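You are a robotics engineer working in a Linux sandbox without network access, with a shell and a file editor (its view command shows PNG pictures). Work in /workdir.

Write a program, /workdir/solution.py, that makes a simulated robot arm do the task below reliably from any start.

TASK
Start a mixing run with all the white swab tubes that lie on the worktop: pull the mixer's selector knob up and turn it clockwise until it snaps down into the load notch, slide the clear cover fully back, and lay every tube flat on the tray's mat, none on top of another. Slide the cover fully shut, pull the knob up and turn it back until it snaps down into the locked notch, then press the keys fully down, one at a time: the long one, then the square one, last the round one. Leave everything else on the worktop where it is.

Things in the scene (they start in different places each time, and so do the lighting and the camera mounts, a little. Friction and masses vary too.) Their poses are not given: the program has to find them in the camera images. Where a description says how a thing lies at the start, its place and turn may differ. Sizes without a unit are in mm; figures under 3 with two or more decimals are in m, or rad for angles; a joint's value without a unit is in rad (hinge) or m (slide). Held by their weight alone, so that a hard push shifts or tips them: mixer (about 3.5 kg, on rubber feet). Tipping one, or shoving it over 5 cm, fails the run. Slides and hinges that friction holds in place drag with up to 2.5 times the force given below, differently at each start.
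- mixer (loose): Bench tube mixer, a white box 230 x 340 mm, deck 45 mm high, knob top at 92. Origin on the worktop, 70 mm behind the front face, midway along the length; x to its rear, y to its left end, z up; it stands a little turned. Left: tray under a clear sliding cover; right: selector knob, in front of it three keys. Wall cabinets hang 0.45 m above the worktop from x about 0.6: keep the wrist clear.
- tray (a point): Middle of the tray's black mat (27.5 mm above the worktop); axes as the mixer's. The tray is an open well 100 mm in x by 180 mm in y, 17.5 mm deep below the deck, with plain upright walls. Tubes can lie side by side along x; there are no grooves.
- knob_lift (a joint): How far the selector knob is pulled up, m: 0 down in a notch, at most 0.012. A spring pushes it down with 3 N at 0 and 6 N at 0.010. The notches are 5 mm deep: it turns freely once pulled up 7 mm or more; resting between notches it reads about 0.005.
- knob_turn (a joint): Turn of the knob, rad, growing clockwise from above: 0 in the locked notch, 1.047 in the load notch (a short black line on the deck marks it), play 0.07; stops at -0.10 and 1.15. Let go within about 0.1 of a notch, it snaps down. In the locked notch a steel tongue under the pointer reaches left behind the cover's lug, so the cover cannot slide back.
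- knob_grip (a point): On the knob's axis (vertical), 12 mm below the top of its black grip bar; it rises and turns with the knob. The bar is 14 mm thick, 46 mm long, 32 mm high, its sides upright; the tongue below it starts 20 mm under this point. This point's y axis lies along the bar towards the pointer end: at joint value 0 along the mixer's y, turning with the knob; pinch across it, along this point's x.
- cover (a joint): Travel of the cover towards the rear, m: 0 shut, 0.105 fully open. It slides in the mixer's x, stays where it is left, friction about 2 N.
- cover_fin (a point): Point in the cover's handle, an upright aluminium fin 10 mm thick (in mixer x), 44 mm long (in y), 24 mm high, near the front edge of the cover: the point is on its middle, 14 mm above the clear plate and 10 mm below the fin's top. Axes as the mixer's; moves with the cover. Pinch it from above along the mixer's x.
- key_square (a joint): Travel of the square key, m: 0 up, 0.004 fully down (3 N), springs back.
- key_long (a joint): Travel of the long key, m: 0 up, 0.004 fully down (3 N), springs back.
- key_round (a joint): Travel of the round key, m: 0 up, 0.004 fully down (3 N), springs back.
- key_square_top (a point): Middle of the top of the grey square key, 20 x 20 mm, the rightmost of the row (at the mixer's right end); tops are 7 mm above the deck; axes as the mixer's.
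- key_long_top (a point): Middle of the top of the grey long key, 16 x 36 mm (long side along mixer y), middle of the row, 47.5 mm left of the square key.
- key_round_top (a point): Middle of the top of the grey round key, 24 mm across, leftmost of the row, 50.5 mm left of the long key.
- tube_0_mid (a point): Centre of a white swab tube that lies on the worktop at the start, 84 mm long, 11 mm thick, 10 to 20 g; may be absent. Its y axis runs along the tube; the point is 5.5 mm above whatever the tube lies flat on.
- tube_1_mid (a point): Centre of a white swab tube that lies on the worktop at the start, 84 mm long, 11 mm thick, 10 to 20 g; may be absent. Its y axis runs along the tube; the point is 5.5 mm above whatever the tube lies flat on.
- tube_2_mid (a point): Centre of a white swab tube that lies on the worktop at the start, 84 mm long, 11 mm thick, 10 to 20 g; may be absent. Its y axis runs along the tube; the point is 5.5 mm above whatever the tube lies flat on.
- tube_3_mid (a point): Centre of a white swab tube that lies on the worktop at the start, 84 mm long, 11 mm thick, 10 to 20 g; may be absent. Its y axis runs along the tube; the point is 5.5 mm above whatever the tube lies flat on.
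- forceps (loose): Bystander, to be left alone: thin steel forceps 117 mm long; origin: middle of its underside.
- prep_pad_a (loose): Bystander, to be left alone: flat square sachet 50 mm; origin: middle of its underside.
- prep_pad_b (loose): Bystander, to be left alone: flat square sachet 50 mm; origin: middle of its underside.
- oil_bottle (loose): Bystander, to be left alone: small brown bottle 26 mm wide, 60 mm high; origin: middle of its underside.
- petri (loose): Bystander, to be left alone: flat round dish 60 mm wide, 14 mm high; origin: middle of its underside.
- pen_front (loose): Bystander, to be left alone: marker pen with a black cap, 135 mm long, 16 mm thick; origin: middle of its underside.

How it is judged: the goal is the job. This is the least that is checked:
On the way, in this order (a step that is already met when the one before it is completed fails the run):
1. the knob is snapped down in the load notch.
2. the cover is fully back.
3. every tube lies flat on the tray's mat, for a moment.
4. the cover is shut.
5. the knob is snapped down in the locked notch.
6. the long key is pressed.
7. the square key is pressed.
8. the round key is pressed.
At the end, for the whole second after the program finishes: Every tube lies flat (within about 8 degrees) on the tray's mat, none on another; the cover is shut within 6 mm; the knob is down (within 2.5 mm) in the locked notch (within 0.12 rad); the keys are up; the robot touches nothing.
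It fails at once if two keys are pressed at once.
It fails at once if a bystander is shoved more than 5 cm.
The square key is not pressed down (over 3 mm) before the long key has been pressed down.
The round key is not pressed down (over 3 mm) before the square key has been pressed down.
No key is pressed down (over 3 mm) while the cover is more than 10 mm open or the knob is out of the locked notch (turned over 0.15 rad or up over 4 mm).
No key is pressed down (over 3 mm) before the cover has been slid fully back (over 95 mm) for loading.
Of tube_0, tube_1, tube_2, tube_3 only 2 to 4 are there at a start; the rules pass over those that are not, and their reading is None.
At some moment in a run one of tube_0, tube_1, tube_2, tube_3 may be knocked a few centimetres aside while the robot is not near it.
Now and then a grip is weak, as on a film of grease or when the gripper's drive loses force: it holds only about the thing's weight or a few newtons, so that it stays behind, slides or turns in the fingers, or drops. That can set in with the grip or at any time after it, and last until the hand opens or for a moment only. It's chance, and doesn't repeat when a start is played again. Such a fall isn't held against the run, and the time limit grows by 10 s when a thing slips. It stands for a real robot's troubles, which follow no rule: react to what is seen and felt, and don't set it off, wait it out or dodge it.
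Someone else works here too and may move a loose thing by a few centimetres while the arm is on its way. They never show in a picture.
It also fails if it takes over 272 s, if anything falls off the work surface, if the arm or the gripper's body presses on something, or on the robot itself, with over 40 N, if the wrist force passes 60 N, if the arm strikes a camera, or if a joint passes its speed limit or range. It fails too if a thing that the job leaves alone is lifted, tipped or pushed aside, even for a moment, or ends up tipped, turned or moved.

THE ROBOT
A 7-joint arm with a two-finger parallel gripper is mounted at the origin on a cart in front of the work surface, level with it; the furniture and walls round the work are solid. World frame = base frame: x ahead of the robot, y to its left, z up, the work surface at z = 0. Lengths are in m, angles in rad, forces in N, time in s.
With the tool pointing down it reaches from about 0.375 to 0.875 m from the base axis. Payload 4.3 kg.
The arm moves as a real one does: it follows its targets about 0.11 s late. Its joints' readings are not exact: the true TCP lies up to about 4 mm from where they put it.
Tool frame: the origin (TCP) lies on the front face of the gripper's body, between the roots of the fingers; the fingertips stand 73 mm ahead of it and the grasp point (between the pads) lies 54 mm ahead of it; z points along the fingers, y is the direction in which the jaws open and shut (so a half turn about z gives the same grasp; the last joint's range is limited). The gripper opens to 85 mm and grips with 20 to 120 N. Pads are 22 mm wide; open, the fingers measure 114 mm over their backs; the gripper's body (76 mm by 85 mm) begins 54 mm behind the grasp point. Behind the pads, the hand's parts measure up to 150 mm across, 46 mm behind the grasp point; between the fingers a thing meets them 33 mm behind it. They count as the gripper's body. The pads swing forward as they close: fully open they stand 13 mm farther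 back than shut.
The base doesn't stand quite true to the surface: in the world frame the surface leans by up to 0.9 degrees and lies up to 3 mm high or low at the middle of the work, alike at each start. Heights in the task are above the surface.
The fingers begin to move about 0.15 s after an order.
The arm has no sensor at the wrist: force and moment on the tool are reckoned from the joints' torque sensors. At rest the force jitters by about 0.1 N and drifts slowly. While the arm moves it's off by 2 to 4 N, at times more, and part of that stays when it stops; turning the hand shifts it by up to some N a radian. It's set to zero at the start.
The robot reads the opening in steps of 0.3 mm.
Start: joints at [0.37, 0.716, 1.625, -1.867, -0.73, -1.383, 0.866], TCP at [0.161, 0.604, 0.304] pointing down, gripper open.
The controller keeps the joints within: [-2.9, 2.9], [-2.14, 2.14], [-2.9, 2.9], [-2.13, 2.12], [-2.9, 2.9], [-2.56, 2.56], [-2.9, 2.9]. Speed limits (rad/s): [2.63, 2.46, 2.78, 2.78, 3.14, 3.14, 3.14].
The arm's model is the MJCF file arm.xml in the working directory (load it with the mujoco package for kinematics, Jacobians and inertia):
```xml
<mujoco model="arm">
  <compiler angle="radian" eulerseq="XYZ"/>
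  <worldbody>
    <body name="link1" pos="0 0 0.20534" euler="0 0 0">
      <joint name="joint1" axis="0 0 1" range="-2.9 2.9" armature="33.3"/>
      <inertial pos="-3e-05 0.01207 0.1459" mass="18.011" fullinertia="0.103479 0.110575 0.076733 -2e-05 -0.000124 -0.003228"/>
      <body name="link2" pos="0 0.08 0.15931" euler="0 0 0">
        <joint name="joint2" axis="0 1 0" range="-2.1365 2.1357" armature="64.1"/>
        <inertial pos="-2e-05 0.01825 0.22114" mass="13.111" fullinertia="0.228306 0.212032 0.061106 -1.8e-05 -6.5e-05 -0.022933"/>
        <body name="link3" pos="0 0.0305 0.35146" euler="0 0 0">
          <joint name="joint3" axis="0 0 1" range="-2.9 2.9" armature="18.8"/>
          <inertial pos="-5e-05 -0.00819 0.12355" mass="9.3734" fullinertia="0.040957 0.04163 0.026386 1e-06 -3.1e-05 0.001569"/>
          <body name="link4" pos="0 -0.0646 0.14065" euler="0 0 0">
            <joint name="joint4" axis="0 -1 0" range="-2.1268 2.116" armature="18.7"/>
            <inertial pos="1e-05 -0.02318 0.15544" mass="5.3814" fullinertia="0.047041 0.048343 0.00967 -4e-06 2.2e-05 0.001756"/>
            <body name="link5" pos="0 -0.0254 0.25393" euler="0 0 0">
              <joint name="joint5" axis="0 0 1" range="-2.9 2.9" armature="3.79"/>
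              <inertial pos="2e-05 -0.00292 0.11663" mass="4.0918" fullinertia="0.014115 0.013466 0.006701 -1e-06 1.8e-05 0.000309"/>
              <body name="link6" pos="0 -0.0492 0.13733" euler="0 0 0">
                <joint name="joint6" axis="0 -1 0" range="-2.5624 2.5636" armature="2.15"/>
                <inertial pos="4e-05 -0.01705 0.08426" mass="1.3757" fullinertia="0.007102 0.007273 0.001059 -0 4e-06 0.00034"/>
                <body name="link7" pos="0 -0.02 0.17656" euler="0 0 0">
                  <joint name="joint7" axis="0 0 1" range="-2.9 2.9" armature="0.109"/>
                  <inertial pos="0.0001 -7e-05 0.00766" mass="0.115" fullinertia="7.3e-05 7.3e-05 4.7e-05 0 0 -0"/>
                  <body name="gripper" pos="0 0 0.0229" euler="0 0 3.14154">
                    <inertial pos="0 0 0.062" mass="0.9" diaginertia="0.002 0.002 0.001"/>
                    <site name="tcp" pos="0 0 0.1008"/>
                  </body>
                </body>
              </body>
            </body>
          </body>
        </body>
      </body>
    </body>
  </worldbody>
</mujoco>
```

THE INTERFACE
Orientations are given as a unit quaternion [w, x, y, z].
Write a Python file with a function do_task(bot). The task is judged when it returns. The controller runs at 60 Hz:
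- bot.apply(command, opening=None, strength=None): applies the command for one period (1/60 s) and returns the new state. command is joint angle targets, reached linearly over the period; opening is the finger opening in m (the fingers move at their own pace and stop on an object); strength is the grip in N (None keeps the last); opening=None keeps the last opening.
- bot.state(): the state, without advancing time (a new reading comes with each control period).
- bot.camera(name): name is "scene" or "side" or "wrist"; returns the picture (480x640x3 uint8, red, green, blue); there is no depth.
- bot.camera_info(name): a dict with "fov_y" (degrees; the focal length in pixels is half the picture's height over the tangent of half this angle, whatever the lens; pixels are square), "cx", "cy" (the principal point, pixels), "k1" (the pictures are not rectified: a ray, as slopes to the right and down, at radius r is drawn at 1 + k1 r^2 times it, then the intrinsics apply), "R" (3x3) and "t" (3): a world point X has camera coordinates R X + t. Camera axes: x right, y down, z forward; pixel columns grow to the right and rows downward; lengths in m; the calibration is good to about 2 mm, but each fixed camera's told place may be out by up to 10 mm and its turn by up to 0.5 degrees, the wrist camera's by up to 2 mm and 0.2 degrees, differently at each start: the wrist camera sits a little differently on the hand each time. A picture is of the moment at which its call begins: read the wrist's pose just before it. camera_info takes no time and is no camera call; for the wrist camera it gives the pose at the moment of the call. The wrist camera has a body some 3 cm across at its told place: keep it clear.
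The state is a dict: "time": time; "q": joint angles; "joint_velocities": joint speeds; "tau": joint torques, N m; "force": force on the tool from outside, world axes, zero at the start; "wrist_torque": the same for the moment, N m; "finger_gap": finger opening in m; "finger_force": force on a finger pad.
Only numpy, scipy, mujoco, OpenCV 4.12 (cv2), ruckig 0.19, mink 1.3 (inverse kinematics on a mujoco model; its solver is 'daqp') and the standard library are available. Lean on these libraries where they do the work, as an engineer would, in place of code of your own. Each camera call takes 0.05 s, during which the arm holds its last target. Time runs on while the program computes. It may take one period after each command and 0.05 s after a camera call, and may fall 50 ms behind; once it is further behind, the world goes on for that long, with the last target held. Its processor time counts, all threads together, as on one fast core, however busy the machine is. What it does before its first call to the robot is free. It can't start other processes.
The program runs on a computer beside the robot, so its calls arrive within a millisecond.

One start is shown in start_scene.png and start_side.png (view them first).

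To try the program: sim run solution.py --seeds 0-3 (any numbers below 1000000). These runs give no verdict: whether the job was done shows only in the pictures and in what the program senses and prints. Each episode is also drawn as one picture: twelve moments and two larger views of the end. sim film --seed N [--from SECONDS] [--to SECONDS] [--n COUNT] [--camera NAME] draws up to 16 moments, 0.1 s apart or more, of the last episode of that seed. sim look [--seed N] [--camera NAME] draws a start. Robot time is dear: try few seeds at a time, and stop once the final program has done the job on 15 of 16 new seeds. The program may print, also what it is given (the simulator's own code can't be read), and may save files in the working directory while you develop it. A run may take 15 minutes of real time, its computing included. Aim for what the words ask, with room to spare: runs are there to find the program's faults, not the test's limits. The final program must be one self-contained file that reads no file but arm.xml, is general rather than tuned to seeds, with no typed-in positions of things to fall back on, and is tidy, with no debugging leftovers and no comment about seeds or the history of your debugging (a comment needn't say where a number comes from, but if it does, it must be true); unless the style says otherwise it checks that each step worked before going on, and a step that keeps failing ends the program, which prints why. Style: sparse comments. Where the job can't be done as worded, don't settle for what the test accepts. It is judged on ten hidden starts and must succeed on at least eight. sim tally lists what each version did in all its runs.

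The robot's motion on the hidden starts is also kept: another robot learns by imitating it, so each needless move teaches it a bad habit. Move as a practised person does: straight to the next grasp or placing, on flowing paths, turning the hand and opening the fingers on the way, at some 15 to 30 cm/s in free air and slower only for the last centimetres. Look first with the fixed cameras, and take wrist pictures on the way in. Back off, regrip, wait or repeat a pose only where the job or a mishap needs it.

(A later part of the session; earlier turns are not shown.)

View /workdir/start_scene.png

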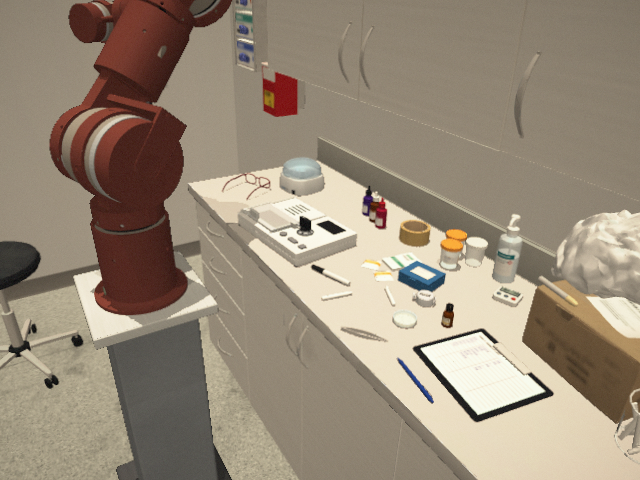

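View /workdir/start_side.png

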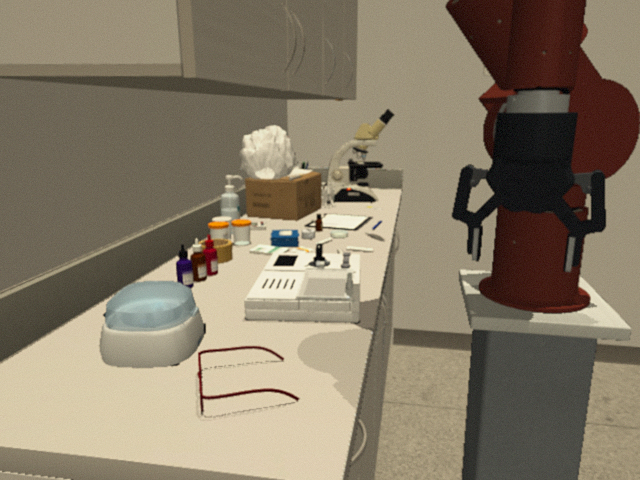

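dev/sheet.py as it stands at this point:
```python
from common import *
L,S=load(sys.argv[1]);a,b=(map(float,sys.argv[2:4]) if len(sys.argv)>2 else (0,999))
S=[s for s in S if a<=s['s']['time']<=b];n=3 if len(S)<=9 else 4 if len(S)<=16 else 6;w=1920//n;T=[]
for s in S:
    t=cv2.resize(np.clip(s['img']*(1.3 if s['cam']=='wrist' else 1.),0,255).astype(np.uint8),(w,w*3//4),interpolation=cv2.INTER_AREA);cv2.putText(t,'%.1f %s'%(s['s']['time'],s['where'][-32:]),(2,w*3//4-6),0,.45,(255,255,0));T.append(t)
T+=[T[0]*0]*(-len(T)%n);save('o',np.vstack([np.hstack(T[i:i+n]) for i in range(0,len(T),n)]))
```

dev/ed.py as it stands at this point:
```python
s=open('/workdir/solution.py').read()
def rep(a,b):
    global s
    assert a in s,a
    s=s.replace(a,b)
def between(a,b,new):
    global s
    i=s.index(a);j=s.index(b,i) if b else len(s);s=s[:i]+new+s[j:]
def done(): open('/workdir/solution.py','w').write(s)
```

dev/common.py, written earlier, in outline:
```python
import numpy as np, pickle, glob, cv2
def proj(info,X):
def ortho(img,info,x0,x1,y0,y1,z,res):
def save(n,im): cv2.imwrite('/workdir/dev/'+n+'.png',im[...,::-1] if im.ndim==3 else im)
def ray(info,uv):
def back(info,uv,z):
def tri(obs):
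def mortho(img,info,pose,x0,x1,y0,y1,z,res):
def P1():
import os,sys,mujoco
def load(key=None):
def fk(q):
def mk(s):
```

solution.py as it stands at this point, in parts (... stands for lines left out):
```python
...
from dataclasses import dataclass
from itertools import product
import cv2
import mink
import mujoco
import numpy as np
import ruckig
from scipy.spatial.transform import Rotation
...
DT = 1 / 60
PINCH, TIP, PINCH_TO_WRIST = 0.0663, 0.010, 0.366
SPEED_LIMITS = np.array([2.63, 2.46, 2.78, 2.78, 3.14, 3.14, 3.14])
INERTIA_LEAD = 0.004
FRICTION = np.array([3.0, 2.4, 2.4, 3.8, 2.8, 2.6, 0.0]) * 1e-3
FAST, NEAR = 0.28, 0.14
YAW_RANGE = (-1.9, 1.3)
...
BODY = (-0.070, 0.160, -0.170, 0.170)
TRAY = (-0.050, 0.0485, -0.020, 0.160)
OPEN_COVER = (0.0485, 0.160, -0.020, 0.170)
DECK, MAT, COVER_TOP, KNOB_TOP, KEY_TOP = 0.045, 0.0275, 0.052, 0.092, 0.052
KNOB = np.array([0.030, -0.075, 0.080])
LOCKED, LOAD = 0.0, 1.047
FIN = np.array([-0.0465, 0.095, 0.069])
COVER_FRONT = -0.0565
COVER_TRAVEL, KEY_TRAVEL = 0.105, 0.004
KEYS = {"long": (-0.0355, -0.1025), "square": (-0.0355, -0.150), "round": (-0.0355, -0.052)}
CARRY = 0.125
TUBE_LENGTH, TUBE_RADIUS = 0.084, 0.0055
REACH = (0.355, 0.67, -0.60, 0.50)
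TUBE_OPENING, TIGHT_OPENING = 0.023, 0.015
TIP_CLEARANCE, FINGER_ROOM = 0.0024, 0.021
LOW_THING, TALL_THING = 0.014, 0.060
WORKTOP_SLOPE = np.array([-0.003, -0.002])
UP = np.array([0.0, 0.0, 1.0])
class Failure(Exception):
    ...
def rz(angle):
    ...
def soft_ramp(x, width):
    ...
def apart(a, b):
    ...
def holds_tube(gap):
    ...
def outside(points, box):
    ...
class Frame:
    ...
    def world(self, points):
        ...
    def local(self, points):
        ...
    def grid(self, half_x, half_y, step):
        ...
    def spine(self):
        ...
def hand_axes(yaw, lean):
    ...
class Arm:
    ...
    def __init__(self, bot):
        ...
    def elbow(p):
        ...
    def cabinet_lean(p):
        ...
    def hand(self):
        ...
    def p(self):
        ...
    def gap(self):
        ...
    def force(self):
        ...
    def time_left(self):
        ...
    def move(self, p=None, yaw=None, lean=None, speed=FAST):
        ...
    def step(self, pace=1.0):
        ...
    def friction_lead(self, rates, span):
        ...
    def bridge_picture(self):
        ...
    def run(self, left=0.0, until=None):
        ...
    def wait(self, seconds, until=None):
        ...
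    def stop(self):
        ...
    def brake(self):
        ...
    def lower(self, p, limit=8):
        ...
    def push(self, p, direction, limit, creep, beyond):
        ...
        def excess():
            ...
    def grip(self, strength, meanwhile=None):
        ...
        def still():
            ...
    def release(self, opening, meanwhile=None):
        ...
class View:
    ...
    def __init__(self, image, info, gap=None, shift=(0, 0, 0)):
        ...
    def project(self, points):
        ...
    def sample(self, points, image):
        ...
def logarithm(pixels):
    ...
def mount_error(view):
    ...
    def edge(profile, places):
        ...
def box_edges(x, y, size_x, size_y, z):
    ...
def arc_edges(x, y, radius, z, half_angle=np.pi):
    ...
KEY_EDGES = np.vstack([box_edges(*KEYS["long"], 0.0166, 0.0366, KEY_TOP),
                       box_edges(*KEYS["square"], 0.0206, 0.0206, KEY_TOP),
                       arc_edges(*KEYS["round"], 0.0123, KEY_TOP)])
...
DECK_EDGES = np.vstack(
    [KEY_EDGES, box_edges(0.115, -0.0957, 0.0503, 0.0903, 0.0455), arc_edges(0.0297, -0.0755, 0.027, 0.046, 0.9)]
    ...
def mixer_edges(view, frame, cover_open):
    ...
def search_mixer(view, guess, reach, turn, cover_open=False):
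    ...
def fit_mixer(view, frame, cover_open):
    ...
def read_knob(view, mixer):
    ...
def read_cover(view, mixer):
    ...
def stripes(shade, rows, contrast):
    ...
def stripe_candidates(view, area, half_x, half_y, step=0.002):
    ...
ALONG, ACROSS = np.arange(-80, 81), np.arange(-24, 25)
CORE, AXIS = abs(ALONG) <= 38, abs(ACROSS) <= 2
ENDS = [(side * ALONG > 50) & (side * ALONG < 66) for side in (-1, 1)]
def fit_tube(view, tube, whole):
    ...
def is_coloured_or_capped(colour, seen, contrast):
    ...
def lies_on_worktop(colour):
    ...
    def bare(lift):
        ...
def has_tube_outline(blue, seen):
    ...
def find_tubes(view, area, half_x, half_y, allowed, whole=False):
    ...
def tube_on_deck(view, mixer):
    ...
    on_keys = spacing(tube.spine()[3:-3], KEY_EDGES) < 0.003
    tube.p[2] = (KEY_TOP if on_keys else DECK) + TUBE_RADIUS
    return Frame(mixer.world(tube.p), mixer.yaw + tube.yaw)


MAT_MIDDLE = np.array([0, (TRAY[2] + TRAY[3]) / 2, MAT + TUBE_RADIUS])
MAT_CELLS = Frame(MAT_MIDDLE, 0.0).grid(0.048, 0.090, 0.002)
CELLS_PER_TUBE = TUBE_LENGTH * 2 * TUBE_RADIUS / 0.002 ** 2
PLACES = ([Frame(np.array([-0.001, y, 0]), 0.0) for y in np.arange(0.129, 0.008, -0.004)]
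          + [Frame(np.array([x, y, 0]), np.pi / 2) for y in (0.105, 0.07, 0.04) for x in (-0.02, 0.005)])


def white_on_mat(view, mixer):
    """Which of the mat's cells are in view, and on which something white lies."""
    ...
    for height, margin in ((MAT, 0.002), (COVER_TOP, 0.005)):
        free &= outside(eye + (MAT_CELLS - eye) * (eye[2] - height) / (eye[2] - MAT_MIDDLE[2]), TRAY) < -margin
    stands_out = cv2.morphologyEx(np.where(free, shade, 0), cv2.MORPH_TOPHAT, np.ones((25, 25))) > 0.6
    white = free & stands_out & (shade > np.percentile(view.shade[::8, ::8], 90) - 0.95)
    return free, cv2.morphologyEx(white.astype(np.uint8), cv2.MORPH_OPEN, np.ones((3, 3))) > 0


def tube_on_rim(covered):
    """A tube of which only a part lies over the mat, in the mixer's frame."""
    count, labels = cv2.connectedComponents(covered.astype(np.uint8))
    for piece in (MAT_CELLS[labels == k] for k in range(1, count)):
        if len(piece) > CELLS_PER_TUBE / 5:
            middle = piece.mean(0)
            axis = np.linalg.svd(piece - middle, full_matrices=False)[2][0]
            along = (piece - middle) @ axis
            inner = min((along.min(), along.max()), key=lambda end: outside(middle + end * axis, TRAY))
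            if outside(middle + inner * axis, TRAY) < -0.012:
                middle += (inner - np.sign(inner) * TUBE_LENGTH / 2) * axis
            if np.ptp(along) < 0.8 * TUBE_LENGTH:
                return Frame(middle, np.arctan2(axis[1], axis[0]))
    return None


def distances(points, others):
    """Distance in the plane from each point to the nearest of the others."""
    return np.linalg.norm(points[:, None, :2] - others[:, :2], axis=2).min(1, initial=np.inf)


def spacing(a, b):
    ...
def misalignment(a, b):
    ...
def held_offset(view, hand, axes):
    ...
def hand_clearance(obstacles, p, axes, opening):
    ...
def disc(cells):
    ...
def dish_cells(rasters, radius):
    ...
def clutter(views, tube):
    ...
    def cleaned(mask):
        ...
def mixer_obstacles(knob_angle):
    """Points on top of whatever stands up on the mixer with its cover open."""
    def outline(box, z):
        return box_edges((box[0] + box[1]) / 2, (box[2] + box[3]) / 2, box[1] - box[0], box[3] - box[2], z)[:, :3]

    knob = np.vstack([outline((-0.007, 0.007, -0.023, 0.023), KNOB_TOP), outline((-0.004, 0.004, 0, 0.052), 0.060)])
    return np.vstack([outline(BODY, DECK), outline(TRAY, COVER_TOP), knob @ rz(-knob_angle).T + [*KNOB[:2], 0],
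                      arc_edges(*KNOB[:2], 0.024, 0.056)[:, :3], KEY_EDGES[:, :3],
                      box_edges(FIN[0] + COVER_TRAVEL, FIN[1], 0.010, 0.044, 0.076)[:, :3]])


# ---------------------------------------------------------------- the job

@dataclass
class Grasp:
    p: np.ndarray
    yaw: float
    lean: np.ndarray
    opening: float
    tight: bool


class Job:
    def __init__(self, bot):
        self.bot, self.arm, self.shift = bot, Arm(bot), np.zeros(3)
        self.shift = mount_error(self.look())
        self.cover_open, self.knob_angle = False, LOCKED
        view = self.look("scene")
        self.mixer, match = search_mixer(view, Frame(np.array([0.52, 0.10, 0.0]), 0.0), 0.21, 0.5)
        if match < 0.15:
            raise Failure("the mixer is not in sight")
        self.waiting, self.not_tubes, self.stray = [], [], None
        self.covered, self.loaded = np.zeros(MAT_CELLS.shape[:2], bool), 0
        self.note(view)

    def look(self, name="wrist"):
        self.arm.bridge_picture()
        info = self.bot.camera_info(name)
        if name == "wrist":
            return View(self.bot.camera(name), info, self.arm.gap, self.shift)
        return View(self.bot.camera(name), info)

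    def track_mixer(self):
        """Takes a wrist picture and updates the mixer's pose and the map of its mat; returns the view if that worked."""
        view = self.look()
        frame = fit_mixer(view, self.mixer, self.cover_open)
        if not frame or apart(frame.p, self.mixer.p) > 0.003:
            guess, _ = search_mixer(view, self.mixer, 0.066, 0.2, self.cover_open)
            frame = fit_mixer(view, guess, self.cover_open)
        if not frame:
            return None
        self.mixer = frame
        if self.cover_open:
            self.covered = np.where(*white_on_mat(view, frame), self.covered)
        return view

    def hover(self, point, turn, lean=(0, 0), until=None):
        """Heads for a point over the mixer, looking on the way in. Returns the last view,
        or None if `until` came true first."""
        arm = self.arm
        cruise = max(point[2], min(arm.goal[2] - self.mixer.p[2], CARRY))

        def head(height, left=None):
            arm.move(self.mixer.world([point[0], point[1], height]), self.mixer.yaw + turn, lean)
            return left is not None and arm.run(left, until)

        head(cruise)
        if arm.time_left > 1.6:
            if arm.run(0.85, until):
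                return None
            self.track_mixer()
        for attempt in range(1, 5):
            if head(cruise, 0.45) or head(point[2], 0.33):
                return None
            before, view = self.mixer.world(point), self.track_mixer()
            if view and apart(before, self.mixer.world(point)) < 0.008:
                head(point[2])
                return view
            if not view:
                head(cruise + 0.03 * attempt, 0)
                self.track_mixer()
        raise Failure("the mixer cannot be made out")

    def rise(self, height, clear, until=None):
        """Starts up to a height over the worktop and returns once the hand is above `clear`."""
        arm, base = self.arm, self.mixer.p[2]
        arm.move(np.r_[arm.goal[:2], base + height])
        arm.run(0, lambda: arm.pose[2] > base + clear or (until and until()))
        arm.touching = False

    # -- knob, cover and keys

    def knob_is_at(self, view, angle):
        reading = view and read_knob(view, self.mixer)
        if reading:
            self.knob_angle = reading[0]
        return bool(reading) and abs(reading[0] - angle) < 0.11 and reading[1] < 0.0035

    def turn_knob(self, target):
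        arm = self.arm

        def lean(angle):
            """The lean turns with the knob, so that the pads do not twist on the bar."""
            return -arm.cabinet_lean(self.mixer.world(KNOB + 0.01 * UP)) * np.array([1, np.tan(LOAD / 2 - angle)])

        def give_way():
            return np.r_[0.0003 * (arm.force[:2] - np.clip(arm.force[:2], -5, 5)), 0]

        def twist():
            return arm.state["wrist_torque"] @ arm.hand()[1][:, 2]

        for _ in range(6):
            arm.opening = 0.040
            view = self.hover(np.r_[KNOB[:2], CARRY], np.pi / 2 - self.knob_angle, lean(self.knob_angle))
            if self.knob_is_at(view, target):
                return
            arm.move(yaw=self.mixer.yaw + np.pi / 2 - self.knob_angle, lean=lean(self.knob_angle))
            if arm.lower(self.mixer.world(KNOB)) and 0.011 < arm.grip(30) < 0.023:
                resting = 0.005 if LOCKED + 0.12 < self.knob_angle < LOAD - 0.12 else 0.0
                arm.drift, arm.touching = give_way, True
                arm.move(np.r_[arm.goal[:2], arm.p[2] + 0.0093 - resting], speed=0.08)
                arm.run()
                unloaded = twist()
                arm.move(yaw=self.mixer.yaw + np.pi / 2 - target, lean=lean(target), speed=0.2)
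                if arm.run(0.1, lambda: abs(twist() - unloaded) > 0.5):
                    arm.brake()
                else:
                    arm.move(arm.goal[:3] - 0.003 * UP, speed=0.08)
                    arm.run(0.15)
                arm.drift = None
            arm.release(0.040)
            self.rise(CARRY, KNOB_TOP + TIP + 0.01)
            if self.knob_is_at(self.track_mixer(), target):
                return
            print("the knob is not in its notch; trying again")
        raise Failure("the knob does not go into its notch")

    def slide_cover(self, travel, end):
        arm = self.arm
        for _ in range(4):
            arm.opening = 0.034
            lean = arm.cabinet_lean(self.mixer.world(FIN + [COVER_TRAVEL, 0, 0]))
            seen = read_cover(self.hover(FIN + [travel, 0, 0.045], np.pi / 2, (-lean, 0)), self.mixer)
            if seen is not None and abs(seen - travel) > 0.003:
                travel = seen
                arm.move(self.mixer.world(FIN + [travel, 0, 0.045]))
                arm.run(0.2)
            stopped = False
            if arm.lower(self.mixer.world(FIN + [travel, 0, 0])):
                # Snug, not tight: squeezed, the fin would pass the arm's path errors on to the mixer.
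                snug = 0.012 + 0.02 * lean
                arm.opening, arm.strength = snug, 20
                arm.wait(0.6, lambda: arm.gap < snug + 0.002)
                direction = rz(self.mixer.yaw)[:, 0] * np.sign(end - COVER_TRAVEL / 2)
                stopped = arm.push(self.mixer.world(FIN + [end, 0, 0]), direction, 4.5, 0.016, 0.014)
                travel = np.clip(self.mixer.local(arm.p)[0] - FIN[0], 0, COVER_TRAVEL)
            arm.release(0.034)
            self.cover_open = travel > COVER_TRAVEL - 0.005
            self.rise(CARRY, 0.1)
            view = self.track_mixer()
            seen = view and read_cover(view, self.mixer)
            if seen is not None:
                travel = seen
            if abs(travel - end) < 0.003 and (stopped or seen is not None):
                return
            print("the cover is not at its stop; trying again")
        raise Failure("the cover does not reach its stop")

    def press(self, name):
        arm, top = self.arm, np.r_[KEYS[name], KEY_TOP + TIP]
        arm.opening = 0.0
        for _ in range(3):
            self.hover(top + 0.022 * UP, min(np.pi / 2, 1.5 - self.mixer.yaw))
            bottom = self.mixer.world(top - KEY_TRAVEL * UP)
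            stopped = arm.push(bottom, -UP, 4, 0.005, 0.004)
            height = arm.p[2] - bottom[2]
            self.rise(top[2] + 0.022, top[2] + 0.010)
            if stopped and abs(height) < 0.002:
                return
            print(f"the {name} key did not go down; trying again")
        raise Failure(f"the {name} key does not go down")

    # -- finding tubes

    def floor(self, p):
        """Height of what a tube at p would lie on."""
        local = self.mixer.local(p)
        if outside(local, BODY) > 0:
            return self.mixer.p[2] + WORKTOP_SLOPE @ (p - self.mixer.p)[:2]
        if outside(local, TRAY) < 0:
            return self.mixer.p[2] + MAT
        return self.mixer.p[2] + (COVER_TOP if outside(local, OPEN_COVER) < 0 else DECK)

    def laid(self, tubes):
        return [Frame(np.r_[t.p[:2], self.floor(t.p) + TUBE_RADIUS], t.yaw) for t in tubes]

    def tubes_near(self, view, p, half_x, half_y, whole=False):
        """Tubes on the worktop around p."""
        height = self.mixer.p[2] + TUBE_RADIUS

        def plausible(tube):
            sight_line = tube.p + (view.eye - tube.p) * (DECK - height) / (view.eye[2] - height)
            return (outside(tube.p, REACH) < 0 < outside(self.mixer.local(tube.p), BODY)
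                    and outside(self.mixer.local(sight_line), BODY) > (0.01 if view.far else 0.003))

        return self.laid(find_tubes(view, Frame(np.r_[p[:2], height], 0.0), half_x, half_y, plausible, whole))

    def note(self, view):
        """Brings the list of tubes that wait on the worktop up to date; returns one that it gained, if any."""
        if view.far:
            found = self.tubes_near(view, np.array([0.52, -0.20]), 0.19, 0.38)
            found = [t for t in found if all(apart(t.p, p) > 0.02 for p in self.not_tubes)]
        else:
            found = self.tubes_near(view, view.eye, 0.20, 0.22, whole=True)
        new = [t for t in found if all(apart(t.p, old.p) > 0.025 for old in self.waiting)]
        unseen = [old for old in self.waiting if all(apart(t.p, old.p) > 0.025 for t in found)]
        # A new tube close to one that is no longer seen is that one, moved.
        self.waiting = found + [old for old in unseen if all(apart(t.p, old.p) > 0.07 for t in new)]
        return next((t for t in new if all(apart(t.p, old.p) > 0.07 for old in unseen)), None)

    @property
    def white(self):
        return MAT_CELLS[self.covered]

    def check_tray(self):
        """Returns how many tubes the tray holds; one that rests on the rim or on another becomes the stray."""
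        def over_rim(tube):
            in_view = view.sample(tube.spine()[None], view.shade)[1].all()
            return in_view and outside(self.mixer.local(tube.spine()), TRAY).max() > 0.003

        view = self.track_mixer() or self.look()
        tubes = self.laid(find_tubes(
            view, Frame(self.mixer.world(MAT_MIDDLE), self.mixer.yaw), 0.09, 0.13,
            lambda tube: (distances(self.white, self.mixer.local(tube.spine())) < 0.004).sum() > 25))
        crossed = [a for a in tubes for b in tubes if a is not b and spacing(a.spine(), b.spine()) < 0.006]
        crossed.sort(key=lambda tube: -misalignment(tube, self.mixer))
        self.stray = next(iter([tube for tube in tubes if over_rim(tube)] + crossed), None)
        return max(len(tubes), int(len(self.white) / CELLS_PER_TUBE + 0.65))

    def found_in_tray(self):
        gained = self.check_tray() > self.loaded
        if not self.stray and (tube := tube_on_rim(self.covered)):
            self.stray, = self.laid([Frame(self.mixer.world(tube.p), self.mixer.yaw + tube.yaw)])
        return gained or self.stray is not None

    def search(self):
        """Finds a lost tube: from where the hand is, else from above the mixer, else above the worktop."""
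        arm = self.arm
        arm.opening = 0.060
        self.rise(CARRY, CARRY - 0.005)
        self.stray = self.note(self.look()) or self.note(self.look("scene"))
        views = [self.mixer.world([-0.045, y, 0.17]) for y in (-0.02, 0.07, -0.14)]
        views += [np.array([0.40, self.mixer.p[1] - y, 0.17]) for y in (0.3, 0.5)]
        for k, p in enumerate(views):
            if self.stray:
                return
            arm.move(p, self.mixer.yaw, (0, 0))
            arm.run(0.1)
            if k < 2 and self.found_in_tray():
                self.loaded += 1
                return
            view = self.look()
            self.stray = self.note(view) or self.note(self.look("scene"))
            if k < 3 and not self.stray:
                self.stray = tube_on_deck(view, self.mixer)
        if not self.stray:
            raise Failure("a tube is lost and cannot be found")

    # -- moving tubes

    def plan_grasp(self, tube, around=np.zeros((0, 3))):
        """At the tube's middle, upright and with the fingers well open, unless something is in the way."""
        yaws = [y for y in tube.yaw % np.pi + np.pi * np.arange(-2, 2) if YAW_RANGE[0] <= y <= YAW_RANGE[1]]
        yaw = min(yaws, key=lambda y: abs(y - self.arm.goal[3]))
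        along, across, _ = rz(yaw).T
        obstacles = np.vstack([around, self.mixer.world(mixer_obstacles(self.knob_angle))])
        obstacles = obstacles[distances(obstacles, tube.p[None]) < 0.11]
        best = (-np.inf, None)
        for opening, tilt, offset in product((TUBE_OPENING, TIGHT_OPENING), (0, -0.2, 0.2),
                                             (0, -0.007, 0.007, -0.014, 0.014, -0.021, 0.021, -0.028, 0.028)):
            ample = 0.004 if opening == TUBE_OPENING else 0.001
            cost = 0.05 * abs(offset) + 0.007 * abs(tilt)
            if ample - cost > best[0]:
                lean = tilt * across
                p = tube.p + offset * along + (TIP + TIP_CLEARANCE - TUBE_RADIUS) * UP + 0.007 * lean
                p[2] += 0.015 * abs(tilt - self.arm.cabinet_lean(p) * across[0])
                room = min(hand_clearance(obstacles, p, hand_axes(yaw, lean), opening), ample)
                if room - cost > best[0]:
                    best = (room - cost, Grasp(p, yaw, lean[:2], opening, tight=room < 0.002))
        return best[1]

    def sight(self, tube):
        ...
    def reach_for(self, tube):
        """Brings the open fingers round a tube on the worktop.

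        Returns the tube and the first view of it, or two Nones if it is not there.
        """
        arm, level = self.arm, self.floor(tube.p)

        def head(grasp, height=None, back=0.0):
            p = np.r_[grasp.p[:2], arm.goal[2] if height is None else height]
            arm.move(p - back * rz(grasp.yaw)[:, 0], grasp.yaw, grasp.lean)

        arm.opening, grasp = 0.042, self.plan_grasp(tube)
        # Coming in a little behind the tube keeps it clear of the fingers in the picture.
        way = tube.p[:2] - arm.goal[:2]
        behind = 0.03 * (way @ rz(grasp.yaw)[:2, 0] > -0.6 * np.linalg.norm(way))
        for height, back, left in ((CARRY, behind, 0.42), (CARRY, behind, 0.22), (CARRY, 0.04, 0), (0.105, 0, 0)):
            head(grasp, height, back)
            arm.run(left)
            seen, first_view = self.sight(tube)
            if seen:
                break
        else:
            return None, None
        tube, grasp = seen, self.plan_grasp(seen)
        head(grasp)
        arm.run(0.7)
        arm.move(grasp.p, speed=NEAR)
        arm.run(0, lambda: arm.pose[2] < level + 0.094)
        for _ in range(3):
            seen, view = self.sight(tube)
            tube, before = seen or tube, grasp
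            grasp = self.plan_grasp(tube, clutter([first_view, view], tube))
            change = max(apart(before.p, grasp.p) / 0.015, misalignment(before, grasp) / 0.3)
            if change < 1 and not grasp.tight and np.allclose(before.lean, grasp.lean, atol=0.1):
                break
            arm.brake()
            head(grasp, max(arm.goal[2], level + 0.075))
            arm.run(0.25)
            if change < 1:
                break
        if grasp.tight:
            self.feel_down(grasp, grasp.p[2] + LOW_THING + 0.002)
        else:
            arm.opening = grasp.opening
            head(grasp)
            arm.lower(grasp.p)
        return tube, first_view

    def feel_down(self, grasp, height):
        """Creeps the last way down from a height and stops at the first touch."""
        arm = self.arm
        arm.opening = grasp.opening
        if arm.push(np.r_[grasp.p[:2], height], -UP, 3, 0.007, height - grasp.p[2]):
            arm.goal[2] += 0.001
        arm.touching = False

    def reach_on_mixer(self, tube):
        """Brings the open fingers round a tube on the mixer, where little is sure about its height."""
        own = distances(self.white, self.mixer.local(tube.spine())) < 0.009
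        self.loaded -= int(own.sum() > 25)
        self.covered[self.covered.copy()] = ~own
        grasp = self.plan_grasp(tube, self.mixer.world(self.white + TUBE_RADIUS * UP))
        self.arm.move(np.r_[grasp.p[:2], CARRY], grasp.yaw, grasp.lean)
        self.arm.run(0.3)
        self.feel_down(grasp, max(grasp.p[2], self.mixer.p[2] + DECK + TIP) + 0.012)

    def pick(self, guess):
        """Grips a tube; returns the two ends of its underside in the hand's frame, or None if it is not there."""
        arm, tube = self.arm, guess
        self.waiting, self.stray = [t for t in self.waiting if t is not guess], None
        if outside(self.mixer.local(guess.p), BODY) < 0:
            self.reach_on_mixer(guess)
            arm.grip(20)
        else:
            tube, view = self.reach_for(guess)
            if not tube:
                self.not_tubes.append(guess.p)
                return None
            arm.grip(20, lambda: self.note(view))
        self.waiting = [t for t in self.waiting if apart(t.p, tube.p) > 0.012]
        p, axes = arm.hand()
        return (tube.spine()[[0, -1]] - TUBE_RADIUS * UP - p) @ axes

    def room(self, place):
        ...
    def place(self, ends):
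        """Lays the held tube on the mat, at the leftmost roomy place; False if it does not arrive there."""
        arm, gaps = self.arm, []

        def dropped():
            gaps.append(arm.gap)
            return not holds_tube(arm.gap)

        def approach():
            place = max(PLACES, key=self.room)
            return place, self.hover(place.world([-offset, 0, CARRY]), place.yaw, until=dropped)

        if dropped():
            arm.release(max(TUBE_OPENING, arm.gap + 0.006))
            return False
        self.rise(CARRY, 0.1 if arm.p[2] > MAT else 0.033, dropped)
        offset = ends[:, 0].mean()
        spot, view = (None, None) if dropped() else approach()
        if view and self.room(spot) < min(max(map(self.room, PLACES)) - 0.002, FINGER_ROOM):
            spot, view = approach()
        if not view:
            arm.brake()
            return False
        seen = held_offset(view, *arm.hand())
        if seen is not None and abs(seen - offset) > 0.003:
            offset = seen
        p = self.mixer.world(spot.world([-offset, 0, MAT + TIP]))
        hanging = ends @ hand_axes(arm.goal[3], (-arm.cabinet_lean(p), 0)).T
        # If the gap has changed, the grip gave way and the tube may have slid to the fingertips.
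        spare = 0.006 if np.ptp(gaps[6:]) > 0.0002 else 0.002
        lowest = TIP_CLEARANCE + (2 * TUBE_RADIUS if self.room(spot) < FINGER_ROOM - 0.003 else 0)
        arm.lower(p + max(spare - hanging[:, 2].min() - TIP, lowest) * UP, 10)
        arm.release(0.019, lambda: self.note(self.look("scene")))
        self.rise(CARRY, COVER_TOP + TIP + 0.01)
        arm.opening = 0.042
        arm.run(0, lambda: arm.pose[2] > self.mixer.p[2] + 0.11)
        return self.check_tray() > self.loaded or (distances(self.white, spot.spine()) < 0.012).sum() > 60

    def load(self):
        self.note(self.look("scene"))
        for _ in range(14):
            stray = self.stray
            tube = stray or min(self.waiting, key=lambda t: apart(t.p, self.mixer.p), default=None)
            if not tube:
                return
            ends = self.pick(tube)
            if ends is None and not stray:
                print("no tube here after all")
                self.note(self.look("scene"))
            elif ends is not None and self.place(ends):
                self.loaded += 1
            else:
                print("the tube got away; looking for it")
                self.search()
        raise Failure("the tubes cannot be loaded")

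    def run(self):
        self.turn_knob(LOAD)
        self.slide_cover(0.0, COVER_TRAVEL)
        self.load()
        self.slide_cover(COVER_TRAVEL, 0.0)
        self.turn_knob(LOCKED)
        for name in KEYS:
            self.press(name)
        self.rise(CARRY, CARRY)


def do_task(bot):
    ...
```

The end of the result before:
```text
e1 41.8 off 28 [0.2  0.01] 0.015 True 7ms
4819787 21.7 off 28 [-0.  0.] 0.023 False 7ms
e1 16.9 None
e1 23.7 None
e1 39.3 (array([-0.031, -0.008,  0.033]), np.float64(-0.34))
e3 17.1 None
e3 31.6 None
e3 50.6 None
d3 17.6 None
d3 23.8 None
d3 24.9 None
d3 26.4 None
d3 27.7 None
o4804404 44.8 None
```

```bash
cd /workdir/dev && ./go 1 dev/d1.py; sim tally | tail -3; python sheet.py 4898421 32 90
```

View /workdir/dev/o.png

```text
seed 1: ran (88.81 s, 0.29 s of it while the program computed)
  peaks (forces smoothed over 0.04 s; joint_speed as a share of its limit): {'wrist_N': 22.52, 'joint_speed': 0.6}; upsets: ['tube_2 knocked at 40.0 s']
  printed:
    log 4898421
    6.8 turn_knob ([0.4791, 0.194, 0.0003], [[0.43, -0.31], [0.51, -0.24], [0.46, -0.4], [0.51, -0.12]])
    10.9 slide_cover ([0.4778, 0.1944, 0.0003], [[0.43, -0.31], [0.51, -0.24], [0.46, -0.4], [0.51, -0.12]])
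    15.5 FORCED DROP [-0.047 -0.19   0.127]
    16.0 the tube got away; looking for it
    16.9 check_tray (0, [], 0, [[0.43, -0.31], [0.51, -0.24], [0.46, -0.4]])
    17.1 search [[-0.026, -0.106, 0.26]]
    24.8 check_tray (1, [], 213, [[0.43, -0.31], [0.51, -0.24], [0.46, -0.4]])
    30.5 FORCED DROP [-0.034 -0.098  0.126]
    30.9 the tube got away; looking for it
    31.9 check_tray (2, [], 479, [[0.43, -0.31], [0.46, -0.4]])
    31.9 search []
    37.9 FORCED DROP [-0.038 -0.007  0.126]
    38.3 the tube got away; looking for it
    39.5 check_tray (3, [], 702, [[0.46, -0.4]])
    39.5 search []
    44.0 the tube got away; looking for it
    44.6 search [[-0.184, -0.579, -0.21]]
    49.1 FORCED DROP [-0.092 -0.278  0.126]
    49.5 the tube got away; looking for it
    50.8 check_tray (3, [], 639, [])
    51.9 check_tray (3, [[-0.035, 0.122, 1.34]], 616, [])
    51.9 search [[-0.035, 0.122, 1.34]]
    56.4 the tube got away; looking for it
    59.1 check_tray (3, [[-0.032, 0.121, -1.34]], 655, [])
    59.1 search [[-0.032, 0.121, -1.34]]
    69.6 check_tray (3, [], 608, [])
    74.4 slide_cover ([0.4778, 0.1939, 0.0003], [])
    79.4 turn_knob ([0.4772, 0.1932, 0.0001], [])
    mixer [ 0.477  0.193 -0.   ] 0.26
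seed 1 drawn, picture: /workdir/pics/film_31_1.png
1 run
version 15, dev/run.py: 1 runs, on seeds 3; peak wrist force 21 N, highest fall 58 mm, largest shift of a thing to be left alone 0 mm
version 16, dev/run.py: 1 runs, on seeds 1; peak wrist force 22 N, highest fall 89 mm, largest shift of a thing to be left alone 0 mm
The program as it stands hasn't run.
```

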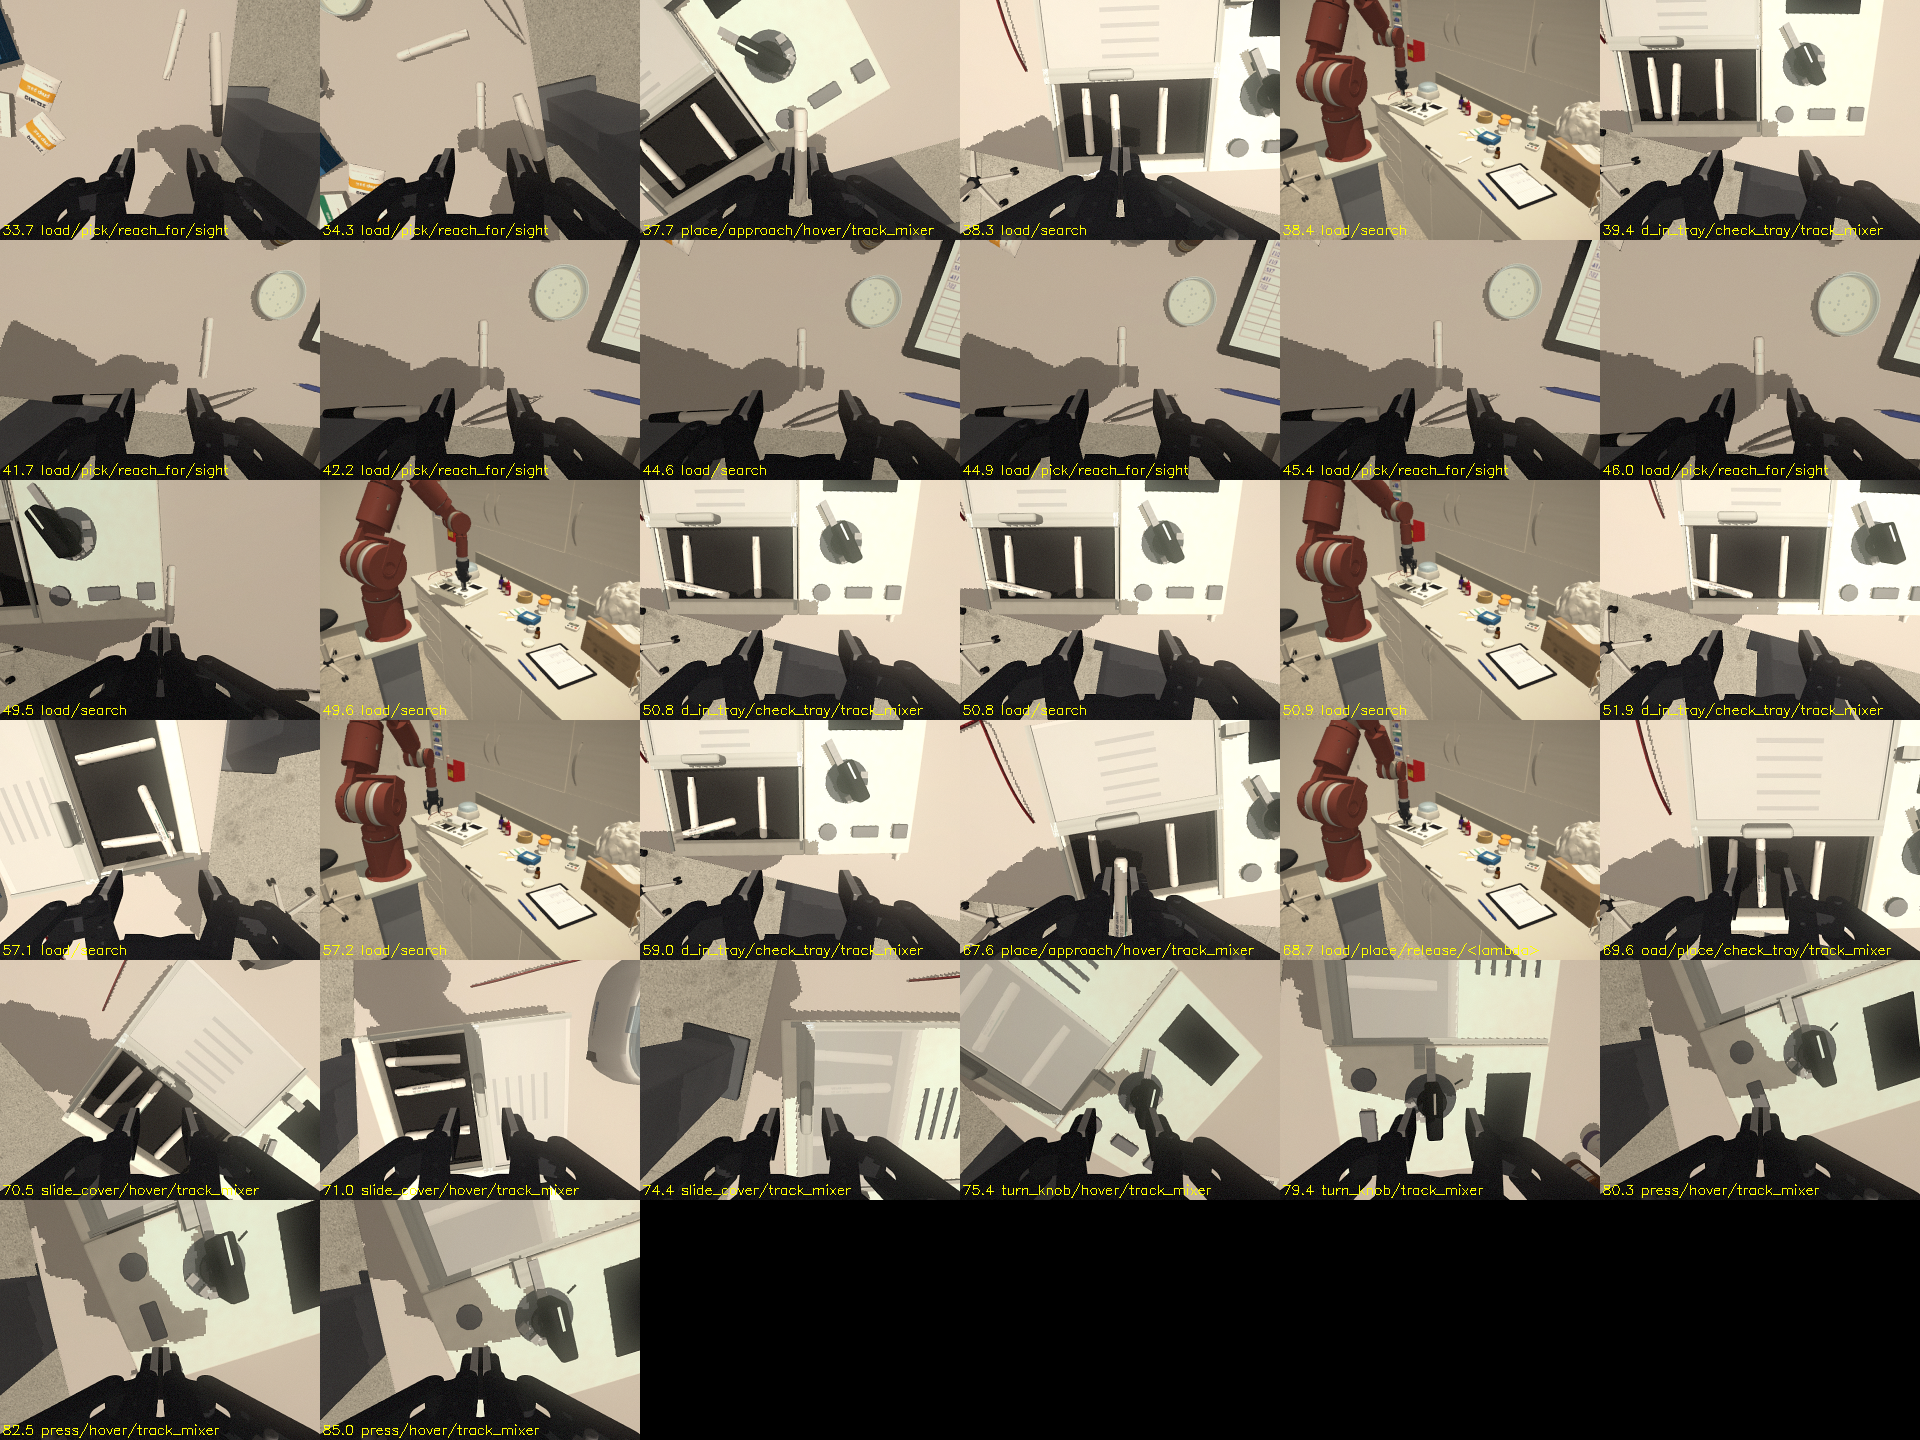

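```bash
cd /workdir/dev && cp logs/4898421.pkl logs/f1.pkl; cat > e7.py <<'E'
from ed import *
between("def tube_on_rim(","def distances(points",'''def tubes_in_tray(white):
    """Splits the white cells of the mat into tubes, the plainest first; all in the mixer's frame."""
    angles, tubes = np.arange(0, np.pi, np.pi / 90), []
    while len(white) > LEAST_CELLS:
        lanes = np.round((white - MAT_MIDDLE)[:, :2] @ [-np.sin(angles), np.cos(angles)] / 0.001).astype(int) + 120
        votes = np.float32([np.bincount(column, minlength=241) for column in lanes.T])
        band, side = (cv2.boxFilter(votes, -1, (width, 1), normalize=False) for width in (11, 5))
        k, lane = np.unravel_index((band - np.minimum(np.roll(side, 9, 1), np.roll(side, -9, 1))).argmax(), band.shape)
        if band[k, lane] < LEAST_CELLS:
            break
        axis, own = rz(angles[k])[:, 0], abs(lanes[:, k] - lane) <= 8
        own &= abs(white @ axis - np.median(white[own] @ axis)) < 0.6 * TUBE_LENGTH
        middle = white[own].mean(0)
        ends = middle + np.outer(np.percentile((white[own] - middle) @ axis, [1, 99]), axis)
        inner = min(ends, key=lambda end: outside(end, TRAY))
        if outside(inner, TRAY) < -0.012:
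            middle = inner + np.sign((middle - inner) @ axis) * (TUBE_LENGTH / 2 - 0.001) * axis
        tubes.append(Frame(middle, angles[k]))
        white = white[~own]
    return tubes


def misplaced(tubes):
    """One of the tubes in the tray that rests on the rim or crosses another, if there is one."""
    over_rim = [tube for tube in tubes if outside(tube.spine(), TRAY).max() > 0.004]
    crossed = [a for a in tubes for b in tubes if a is not b and spacing(a.spine()[1:-1], b.spine()[1:-1]) < 0.006]
    return next(iter(over_rim + sorted(crossed, key=lambda tube: -abs(np.sin(tube.yaw)))), None)


''')
rep("CELLS_PER_TUBE = TUBE_LENGTH * 2 * TUBE_RADIUS / 0.002 ** 2","LEAST_CELLS = 50")
between("    def check_tray(","    # -- moving tubes",'''    def survey(self, y):
        """Looks down on the mixer from above its front."""
        self.arm.opening = 0.060
        self.arm.move(self.mixer.world([-0.045, y, 0.17]), self.mixer.yaw, (0, 0))
        self.arm.run(0.1)
        return self.track_mixer() or self.look()

    def misplaced_tube(self):
        """A tube that does not lie flat in the tray; a doubt is first checked with a clear view."""
        if misplaced(tubes_in_tray(self.white)):
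            self.survey(0.06)
            if tube := misplaced(tubes_in_tray(self.white)):
                print("a tube does not lie flat; laying it anew")
                return self.laid([Frame(self.mixer.world(tube.p), self.mixer.yaw + tube.yaw)])[0]
        return None

    def search(self):
        """Returns a lost tube, or None if it fell into the tray. Looks from where the hand is,
        then from above the mixer, then from above the worktop."""
        arm = self.arm
        arm.opening = 0.060
        self.rise(CARRY, CARRY - 0.005)
        if tube := self.note(self.look()) or self.note(self.look("scene")):
            return tube
        for y in (-0.02, -0.19, 0.07):
            view = self.survey(y)
            if len(tubes_in_tray(self.white)) > self.loaded:
                self.loaded += 1
                return None
            if tube := self.note(view) or self.note(self.look("scene")) or tube_on_deck(view, self.mixer):
                return tube
        for y in (0.3, 0.5):
            arm.move([0.40, self.mixer.p[1] - y, 0.17])
            arm.run(0.1)
            if tube := self.note(self.look()) or self.note(self.look("scene")):
                return tube
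        raise Failure("a tube is lost and cannot be found")

''')
rep("self.waiting, self.not_tubes, self.stray = [], [], None","self.waiting, self.not_tubes = [], []")
rep("self.waiting, self.stray = [t for t in self.waiting if t is not guess], None","self.waiting = [t for t in self.waiting if t is not guess]")
rep("self.loaded -= int(own.sum() > 25)","self.loaded -= int(own.sum() > LEAST_CELLS)")
rep("        return self.check_tray() > self.loaded or (distances(self.white, spot.spine()) < 0.012).sum() > 60\n",
"""        self.track_mixer()
        return (len(tubes_in_tray(self.white)) > self.loaded
                or (distances(self.white, spot.spine()) < 0.012).sum() > LEAST_CELLS)
""")
between("    def load(self):","    def run(self):\n        self.turn_knob",'''    def load(self):
        self.note(self.look("scene"))
        lost = None
        for _ in range(14):
            nearest = min(self.waiting, key=lambda t: apart(t.p, self.mixer.p), default=None)
            tube = lost or self.misplaced_tube() or nearest
            if not tube:
                return
            ends = self.pick(tube)
            if ends is None and not lost:
                print("no tube here after all")
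                self.note(self.look("scene"))
            elif ends is not None and self.place(ends):
                self.loaded, lost = self.loaded + 1, None
            else:
                print("the tube got away; looking for it")
                lost = self.search()
        raise Failure("the tubes cannot be loaded")

''')
# creep starts above whatever is under the hand
rep("    opening: float\n    tight: bool\n","    opening: float\n    creep: float = 0.0\n")
rep("Grasp(p, yaw, lean[:2], opening, tight=room < 0.002))\n        return best[1]\n","""Grasp(p, yaw, lean[:2], opening))
        grasp = best[1]
        axes = hand_axes(yaw, grasp.lean)
        while hand_clearance(obstacles, grasp.p + grasp.creep * UP, axes, TUBE_OPENING) < 0.002:
            grasp.creep += 0.004
        return grasp
""")
rep("not grasp.tight and","not grasp.creep and")
rep("""        if grasp.tight:
            self.feel_down(grasp, grasp.p[2] + LOW_THING + 0.002)""","""        if grasp.creep:
            self.feel_down(grasp)""")
between("    def feel_down(","    def reach_on_mixer(",'''    def feel_down(self, grasp):
        """Creeps the last way down and stops at the first touch."""
        arm = self.arm
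        arm.opening = grasp.opening
        if arm.push(grasp.p + grasp.creep * UP, -UP, 3, 0.007, grasp.creep):
            arm.goal[2] += 0.001
        arm.touching = False

''')
rep("        self.feel_down(grasp, max(grasp.p[2], self.mixer.p[2] + DECK + TIP) + 0.012)\n","        grasp.creep = max(grasp.creep, self.mixer.p[2] + DECK + TIP + 0.012 - grasp.p[2], 0.012)\n        self.feel_down(grasp)\n")
done()
E
python e7.py && cat > tt.py <<'E'
from common import *
import solution as X,time
T=[]
for key in sys.argv[1:]:
  L,S=load(key);cov=np.zeros(X.MAT_CELLS.shape[:2],bool)
  for s in S[2:]:
    w=s['where']
    if s['cam']!='wrist' or not s['open'] or 'track_mixer' not in w:continue
    v=mk(s);m=X.fit_mixer(v,X.Frame(*s['mixer']),True)
    if not m: continue
    fr,wh=X.white_on_mat(v,m);cov=np.where(fr,wh,cov)
    if 'hover' in w or not cov.any():continue
    t0=time.time();F=X.tubes_in_tray(X.MAT_CELLS[cov]);bad=X.misplaced(F);t0=time.time()-t0;im=v.sample(m.world(X.MAT_CELLS),v.image)[0]
    o=cv2.resize(np.dstack([cov*120,(cov&fr)*120,fr*90]).astype(np.uint8),None,fx=1.6,fy=1.6)
    for t in F:
        a,b=((t.spine()[[0,-1]]-X.MAT_CELLS[0,0])[:,:2]/.002*1.6+.3).round().astype(int);cv2.line(o,tuple(a.tolist()),tuple(b.tolist()),(255,0,0) if t is bad else (0,255,0))
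    im=np.hstack([cv2.resize(im,None,fx=1.6,fy=1.6),o]);cv2.putText(im,'%s %.0f n%d %s'%(key[:4],s['s']['time'],len(F),'BAD'*bool(bad)),(0,10),0,.4,(255,255,255));T.append(im)
print(t0);T+=[T[0]*0]*(-len(T)%12);save('o',np.vstack([np.hstack(T[i:i+12]) for i in range(0,len(T),12)]))
E
python tt.py f1 e1 e3 d3 1 o4702155 o4898421 4804404 4819787 4757494 4760730
```

View /workdir/dev/o.png

```text
0.0009722709655761719
```

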